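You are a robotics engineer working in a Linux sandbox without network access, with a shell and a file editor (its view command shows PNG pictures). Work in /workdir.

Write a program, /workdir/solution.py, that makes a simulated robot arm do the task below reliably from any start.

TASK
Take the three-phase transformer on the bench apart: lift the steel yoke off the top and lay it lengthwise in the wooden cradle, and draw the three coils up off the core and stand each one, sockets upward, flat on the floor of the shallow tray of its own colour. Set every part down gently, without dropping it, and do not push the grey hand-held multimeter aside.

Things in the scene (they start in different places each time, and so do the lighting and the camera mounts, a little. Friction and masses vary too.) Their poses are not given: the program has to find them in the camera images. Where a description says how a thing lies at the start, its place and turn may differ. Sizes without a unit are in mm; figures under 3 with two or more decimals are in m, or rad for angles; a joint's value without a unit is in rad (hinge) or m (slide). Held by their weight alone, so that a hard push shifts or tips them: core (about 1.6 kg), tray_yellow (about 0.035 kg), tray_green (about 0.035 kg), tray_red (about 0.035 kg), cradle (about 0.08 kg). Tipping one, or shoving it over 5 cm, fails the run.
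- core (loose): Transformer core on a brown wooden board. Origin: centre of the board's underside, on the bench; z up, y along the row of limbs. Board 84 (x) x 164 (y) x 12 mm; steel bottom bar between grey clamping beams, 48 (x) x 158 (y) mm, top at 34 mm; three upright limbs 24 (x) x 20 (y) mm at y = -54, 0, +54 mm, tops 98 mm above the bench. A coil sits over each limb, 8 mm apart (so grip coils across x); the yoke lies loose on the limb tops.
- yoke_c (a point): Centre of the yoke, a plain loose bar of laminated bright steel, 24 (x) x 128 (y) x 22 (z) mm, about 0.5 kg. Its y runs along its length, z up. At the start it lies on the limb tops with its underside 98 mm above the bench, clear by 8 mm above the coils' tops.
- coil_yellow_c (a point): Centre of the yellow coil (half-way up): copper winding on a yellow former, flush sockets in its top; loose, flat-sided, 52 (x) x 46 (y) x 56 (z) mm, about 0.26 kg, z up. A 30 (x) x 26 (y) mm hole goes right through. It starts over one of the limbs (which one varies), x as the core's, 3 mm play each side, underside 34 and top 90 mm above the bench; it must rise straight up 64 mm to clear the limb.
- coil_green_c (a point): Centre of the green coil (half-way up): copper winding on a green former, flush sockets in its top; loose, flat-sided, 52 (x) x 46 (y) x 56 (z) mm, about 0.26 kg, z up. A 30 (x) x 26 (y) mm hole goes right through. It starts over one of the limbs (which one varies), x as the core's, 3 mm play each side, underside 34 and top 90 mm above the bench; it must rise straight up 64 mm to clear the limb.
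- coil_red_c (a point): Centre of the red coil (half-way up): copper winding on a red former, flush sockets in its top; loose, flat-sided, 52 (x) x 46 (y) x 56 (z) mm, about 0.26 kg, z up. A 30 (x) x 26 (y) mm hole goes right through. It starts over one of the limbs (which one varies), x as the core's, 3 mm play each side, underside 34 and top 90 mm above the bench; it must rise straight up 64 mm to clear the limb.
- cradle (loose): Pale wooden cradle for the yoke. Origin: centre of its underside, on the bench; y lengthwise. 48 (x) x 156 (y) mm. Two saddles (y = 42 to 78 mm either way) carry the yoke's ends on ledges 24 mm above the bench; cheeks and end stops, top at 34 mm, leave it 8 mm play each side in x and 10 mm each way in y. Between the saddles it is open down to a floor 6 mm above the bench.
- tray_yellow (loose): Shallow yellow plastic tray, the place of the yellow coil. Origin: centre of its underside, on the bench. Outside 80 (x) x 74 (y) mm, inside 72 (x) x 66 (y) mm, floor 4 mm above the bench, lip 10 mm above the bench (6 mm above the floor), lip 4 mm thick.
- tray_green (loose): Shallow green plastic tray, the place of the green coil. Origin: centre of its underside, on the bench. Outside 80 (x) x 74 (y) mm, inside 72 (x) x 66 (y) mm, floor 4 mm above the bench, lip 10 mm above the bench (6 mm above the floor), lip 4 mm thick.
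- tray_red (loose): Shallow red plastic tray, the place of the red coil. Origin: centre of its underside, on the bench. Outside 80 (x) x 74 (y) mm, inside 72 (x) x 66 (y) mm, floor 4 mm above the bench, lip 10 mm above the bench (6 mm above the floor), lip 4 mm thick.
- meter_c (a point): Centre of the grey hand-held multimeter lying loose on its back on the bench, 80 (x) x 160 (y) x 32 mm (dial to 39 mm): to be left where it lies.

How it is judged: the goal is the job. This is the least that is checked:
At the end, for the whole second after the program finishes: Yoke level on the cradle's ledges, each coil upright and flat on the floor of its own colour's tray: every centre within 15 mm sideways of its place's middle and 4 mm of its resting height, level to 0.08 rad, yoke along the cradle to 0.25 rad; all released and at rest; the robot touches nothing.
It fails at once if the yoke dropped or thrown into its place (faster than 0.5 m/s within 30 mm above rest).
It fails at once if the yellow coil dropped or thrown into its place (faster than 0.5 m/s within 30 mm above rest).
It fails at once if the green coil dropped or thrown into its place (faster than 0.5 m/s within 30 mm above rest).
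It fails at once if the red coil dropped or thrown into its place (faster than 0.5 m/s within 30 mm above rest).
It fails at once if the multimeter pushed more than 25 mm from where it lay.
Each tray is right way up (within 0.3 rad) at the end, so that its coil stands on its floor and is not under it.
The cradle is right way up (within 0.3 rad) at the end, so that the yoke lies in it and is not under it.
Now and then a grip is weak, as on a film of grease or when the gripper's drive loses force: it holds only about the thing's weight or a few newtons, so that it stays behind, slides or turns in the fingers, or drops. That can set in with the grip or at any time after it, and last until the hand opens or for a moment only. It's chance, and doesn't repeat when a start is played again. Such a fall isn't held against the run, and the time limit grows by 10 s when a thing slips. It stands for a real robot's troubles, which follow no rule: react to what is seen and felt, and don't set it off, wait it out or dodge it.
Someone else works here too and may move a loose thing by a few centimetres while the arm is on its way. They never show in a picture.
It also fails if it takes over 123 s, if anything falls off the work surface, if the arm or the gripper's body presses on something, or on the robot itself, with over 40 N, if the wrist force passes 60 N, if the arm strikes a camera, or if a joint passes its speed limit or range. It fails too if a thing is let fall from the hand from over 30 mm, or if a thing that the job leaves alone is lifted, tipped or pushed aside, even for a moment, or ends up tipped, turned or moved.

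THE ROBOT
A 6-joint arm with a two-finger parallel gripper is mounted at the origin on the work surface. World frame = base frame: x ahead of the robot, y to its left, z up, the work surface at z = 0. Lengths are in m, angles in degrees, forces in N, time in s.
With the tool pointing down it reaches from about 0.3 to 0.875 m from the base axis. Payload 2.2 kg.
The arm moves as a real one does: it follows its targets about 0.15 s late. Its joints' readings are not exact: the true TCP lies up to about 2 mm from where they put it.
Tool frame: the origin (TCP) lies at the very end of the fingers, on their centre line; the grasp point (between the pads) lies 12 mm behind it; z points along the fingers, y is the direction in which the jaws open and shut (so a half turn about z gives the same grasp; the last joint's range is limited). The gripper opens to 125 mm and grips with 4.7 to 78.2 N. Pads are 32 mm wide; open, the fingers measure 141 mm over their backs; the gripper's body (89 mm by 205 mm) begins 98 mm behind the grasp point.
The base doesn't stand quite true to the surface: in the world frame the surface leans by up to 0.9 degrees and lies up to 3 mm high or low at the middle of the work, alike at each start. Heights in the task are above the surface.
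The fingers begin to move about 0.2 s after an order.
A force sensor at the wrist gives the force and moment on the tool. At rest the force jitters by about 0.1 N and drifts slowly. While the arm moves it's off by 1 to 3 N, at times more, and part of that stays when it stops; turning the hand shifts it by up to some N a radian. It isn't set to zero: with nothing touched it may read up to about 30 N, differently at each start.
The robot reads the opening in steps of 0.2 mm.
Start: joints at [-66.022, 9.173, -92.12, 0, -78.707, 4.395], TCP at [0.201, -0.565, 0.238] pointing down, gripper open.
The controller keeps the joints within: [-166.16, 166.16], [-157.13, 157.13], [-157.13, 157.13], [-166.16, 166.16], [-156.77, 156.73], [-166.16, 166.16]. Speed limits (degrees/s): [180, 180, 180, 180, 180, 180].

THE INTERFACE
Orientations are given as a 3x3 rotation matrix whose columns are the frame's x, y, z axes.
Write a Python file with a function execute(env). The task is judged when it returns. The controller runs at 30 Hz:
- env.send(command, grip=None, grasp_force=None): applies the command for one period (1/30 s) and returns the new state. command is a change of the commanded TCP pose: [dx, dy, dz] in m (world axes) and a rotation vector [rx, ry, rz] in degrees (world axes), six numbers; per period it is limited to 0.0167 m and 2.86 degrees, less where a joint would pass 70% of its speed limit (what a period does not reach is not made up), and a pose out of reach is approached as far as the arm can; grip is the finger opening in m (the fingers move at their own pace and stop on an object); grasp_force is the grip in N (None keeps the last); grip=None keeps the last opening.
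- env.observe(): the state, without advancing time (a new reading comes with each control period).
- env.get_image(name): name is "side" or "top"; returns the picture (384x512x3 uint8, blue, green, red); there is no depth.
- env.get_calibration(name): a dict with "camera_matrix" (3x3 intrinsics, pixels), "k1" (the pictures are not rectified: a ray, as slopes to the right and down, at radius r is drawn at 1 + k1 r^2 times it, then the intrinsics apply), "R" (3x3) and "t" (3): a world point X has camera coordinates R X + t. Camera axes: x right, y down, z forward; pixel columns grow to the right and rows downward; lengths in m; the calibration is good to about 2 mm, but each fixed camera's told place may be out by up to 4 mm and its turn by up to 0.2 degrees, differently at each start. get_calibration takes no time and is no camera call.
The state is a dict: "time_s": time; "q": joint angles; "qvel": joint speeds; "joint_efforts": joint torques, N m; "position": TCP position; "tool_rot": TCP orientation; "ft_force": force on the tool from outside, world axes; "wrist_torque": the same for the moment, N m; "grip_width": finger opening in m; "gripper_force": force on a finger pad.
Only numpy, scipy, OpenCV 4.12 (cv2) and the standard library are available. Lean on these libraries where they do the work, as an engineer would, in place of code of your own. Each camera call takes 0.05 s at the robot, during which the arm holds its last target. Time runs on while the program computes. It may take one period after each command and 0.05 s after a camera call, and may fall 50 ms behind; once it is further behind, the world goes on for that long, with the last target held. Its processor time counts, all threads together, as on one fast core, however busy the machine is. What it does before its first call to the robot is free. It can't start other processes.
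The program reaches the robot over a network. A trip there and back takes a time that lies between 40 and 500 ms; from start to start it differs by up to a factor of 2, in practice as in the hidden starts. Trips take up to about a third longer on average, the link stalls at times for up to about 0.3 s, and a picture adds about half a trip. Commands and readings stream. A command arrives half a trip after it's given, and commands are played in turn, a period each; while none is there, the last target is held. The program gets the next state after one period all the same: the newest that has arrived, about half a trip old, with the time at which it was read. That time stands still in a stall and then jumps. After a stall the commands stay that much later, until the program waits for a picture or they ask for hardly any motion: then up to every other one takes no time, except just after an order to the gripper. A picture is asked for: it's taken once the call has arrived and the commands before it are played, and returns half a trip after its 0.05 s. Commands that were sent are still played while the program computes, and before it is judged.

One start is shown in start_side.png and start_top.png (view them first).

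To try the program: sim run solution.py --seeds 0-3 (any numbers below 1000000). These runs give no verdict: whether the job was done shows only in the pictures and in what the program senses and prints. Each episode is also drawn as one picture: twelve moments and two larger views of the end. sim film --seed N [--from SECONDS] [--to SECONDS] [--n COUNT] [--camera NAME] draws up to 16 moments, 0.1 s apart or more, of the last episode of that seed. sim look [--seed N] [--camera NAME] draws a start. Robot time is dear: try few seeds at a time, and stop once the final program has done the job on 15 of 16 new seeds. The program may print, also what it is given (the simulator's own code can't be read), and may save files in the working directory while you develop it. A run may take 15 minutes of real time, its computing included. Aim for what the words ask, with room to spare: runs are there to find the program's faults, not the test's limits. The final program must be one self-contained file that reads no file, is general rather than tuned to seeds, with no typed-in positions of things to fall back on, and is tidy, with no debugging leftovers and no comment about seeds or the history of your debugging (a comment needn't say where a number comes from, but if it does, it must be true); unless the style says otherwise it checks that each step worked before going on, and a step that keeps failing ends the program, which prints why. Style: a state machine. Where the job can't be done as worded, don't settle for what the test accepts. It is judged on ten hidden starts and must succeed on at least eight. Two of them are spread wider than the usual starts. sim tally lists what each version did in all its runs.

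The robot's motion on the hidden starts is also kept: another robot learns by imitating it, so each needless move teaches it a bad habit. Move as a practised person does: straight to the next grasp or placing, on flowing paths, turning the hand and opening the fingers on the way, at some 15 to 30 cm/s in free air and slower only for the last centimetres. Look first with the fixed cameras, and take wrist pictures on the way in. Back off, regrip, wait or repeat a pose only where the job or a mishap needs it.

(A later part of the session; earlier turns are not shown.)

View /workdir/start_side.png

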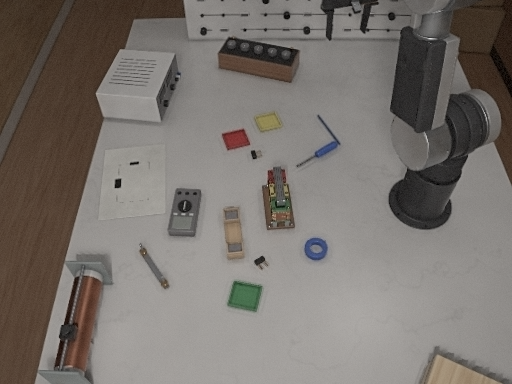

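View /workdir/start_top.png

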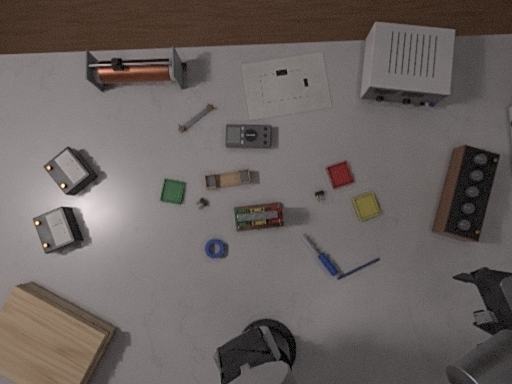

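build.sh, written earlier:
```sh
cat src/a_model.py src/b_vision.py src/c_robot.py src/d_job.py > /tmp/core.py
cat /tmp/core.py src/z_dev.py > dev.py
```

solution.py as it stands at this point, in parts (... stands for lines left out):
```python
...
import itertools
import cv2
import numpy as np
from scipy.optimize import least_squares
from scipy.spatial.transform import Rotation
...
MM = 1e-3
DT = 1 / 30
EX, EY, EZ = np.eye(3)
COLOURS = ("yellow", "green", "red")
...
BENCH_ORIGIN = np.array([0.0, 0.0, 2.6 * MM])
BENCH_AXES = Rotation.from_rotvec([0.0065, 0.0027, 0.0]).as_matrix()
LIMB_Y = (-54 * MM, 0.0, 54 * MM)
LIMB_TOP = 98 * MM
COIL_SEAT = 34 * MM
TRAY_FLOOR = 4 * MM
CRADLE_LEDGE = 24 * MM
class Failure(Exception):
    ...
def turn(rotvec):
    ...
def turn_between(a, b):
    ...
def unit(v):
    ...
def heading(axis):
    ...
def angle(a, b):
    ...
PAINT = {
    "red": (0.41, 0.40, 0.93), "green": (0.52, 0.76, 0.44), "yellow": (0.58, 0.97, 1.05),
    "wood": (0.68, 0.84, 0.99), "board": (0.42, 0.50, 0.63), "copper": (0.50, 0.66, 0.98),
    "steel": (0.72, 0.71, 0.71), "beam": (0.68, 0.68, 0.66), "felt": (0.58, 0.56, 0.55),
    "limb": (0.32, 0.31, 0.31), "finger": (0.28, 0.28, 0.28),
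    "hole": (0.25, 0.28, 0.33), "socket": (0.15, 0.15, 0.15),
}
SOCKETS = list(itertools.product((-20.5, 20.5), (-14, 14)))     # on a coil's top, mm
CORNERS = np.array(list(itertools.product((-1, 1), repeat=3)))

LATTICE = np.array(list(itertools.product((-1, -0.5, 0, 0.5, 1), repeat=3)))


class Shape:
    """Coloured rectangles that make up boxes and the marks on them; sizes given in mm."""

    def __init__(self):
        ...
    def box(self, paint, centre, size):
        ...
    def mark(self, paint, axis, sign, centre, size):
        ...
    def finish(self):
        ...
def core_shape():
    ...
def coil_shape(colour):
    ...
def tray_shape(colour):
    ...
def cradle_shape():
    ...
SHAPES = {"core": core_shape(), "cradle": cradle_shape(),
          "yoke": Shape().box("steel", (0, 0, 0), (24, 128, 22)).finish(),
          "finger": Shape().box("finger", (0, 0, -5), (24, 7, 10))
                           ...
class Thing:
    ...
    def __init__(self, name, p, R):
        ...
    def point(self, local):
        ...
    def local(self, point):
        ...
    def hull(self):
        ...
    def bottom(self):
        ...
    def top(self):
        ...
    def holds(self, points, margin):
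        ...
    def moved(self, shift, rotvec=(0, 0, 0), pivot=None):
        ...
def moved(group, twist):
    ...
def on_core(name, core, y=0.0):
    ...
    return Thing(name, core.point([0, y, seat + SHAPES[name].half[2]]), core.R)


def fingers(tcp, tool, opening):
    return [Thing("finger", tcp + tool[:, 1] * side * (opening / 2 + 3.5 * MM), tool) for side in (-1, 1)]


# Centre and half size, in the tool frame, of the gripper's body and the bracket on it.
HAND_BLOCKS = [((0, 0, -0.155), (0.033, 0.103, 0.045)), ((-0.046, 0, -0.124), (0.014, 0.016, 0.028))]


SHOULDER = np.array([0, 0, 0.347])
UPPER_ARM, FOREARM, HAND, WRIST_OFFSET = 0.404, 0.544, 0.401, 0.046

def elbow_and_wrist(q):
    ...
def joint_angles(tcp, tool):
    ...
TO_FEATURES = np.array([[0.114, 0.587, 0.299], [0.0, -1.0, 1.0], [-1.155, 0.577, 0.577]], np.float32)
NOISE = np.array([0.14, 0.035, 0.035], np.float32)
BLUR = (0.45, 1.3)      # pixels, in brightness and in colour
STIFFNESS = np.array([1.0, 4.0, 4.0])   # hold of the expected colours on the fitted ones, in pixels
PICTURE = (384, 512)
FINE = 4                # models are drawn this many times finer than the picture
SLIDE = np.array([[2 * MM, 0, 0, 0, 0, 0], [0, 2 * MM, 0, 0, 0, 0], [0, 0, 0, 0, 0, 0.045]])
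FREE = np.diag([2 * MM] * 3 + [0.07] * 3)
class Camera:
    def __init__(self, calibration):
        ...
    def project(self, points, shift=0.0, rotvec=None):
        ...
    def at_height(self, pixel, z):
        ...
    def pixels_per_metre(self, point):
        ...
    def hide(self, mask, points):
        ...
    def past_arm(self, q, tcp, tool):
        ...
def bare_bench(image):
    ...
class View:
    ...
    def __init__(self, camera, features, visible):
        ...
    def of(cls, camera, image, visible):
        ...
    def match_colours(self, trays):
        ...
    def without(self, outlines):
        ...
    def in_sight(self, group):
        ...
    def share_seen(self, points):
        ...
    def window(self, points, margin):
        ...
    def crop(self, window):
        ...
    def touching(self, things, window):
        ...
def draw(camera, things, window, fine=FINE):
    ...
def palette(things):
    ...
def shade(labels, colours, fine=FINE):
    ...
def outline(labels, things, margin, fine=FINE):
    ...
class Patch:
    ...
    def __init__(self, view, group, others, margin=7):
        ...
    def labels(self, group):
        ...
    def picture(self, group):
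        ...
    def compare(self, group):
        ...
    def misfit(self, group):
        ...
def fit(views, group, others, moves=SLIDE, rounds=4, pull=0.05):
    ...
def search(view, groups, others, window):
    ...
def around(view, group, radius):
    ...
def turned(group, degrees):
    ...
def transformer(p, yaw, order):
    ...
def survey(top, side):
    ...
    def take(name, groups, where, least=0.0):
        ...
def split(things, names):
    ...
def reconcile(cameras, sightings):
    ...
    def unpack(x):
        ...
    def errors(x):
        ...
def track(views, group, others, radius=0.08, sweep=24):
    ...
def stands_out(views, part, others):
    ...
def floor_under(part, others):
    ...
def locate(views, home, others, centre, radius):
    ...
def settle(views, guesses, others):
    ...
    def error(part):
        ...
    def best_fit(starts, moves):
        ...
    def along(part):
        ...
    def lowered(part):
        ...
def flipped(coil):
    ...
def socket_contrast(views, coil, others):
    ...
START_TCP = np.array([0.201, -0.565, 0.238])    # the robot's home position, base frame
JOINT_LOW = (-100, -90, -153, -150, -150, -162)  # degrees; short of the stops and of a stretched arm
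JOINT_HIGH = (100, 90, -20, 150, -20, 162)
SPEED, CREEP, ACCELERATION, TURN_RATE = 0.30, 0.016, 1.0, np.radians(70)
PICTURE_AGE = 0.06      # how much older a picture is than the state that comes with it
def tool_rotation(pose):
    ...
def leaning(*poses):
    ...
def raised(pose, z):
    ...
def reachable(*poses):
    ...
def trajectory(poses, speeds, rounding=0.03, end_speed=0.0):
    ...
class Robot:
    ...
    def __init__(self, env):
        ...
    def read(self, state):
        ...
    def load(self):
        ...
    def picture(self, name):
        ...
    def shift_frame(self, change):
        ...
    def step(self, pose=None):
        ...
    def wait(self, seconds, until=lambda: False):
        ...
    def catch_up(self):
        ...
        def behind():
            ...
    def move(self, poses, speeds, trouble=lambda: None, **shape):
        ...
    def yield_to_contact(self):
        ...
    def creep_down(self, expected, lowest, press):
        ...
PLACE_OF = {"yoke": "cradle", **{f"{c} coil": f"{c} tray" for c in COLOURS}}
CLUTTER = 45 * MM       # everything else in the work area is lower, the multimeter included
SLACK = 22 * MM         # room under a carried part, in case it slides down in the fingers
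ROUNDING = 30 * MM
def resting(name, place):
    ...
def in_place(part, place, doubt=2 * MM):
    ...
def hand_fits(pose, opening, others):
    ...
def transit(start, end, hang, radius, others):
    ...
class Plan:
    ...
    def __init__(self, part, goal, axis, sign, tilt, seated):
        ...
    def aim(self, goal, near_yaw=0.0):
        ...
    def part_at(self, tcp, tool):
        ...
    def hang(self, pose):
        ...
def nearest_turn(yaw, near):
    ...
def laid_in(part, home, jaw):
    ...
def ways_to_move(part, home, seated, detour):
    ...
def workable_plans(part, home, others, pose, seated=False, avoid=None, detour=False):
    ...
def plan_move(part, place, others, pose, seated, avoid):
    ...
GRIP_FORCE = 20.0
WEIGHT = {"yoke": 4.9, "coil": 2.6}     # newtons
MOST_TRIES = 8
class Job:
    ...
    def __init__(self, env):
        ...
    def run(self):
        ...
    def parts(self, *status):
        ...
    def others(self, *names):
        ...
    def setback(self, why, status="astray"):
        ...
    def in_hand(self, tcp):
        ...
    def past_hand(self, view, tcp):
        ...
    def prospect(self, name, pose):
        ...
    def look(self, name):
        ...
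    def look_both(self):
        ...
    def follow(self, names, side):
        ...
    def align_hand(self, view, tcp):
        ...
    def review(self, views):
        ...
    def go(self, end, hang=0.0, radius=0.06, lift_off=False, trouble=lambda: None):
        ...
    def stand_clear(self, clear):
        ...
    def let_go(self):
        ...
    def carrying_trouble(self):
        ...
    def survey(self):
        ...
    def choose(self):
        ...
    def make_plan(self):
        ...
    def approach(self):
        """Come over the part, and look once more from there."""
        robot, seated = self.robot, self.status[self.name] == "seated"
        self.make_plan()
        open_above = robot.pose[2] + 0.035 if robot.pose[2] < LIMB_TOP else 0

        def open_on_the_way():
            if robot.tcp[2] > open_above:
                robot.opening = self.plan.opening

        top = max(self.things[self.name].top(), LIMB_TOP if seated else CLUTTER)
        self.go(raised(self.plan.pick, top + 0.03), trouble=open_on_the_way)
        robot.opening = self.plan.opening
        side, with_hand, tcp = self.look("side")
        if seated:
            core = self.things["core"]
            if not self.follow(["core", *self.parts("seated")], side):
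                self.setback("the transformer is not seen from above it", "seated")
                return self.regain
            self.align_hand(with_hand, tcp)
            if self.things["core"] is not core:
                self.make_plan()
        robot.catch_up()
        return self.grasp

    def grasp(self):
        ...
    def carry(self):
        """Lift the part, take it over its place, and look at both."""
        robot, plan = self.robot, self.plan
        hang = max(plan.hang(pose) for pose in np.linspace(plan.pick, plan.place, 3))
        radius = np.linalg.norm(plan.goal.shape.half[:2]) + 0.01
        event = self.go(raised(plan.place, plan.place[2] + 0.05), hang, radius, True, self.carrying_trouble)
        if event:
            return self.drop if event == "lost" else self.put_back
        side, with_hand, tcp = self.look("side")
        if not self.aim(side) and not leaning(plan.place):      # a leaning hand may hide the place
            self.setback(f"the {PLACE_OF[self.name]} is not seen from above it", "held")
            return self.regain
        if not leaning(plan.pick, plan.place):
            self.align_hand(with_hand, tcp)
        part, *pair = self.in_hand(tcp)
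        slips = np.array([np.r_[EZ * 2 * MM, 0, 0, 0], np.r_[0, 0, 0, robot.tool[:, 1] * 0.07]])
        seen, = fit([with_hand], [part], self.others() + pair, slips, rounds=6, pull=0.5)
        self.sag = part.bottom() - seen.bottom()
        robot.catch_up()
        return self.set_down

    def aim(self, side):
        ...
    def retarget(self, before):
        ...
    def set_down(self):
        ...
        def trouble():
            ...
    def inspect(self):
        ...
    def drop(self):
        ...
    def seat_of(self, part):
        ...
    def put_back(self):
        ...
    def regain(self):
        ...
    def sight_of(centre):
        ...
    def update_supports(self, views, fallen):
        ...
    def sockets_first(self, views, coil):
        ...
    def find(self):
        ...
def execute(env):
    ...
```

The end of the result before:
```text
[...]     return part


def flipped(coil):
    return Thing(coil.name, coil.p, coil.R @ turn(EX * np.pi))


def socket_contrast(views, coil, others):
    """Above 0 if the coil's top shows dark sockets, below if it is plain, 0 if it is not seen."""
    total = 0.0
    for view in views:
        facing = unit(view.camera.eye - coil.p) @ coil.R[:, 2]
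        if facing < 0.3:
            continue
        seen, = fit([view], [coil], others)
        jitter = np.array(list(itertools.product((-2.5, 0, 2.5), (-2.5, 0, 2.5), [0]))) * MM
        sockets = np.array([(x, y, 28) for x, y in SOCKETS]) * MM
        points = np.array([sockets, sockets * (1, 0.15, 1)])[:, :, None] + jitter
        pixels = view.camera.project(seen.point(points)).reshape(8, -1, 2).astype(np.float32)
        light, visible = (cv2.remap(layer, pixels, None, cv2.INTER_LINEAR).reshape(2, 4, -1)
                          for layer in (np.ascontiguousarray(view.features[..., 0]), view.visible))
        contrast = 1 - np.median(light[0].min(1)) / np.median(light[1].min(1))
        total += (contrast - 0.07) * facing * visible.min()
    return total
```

```bash
cd /workdir && python3 - <<'E'
p='src/d_job.py'; s=open(p).read()
old='''        side, with_hand, tcp = self.look("side")
        if not self.aim(side) and not leaning'''
new='''        side, with_hand, tcp = self.look("side")
        if self.carrying_trouble() == "lost":
            return self.drop
        if not self.aim(side) and not leaning'''
assert old in s; open(p,'w').write(s.replace(old,new))
p='src/a_model.py'; s=open(p).read()
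s=s.replace("0.028))]\n\n\nSHOULDER","0.028))]\nSHOULDER").replace("repeat=3)))\n\nLATTICE","repeat=3)))\nLATTICE")
s=s.replace("# Centre and half size, in the tool frame","# ---------------------------------------------------------------- model of the arm\n\n# Centre and half size, in the tool frame")
open(p,'w').write(s)
E
sh build.sh && python3 -m py_compile solution.py && grep -n 'log(\|seed\|debug' solution.py; python3 -m pyflakes solution.py; awk 'BEGIN{b=0} /^$/{b++; if(b==3)print "3 blanks", NR; next}{b=0}' solution.py; grep -n '^# ---' solution.py
python3 - <<'E'
import ast,re
s=open('/workdir/solution.py').read(); t=ast.parse(s)
names=set()
for n in ast.walk(t):
    if isinstance(n,(ast.FunctionDef,ast.ClassDef)): names.add(n.name)
    if isinstance(n,ast.Name) and isinstance(n.ctx,ast.Store): names.add(n.id)
    if isinstance(n,ast.Attribute) and isinstance(n.ctx,ast.Store): names.add(n.attr)
print([n for n in names if len(re.findall(r'\b'+n+r'\b',s))<2])
for f in ast.walk(t):
    if isinstance(f,ast.FunctionDef):
        st={n.id for n in ast.walk(f) if isinstance(n,ast.Name) and isinstance(n.ctx,ast.Store)}
        ld={n.id for n in ast.walk(f) if isinstance(n,ast.Name) and isinstance(n.ctx,ast.Load)}
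        if st-ld-{'_'}: print(f.name,st-ld)
E
```

```text
59:# ---------------------------------------------------------------- models of the things
198:# ---------------------------------------------------------------- model of the arm
228:# ---------------------------------------------------------------- cameras and pose fitting
767:# ---------------------------------------------------------------- motion
939:# ---------------------------------------------------------------- planning
1087:# ---------------------------------------------------------------- the job
['execute']
```

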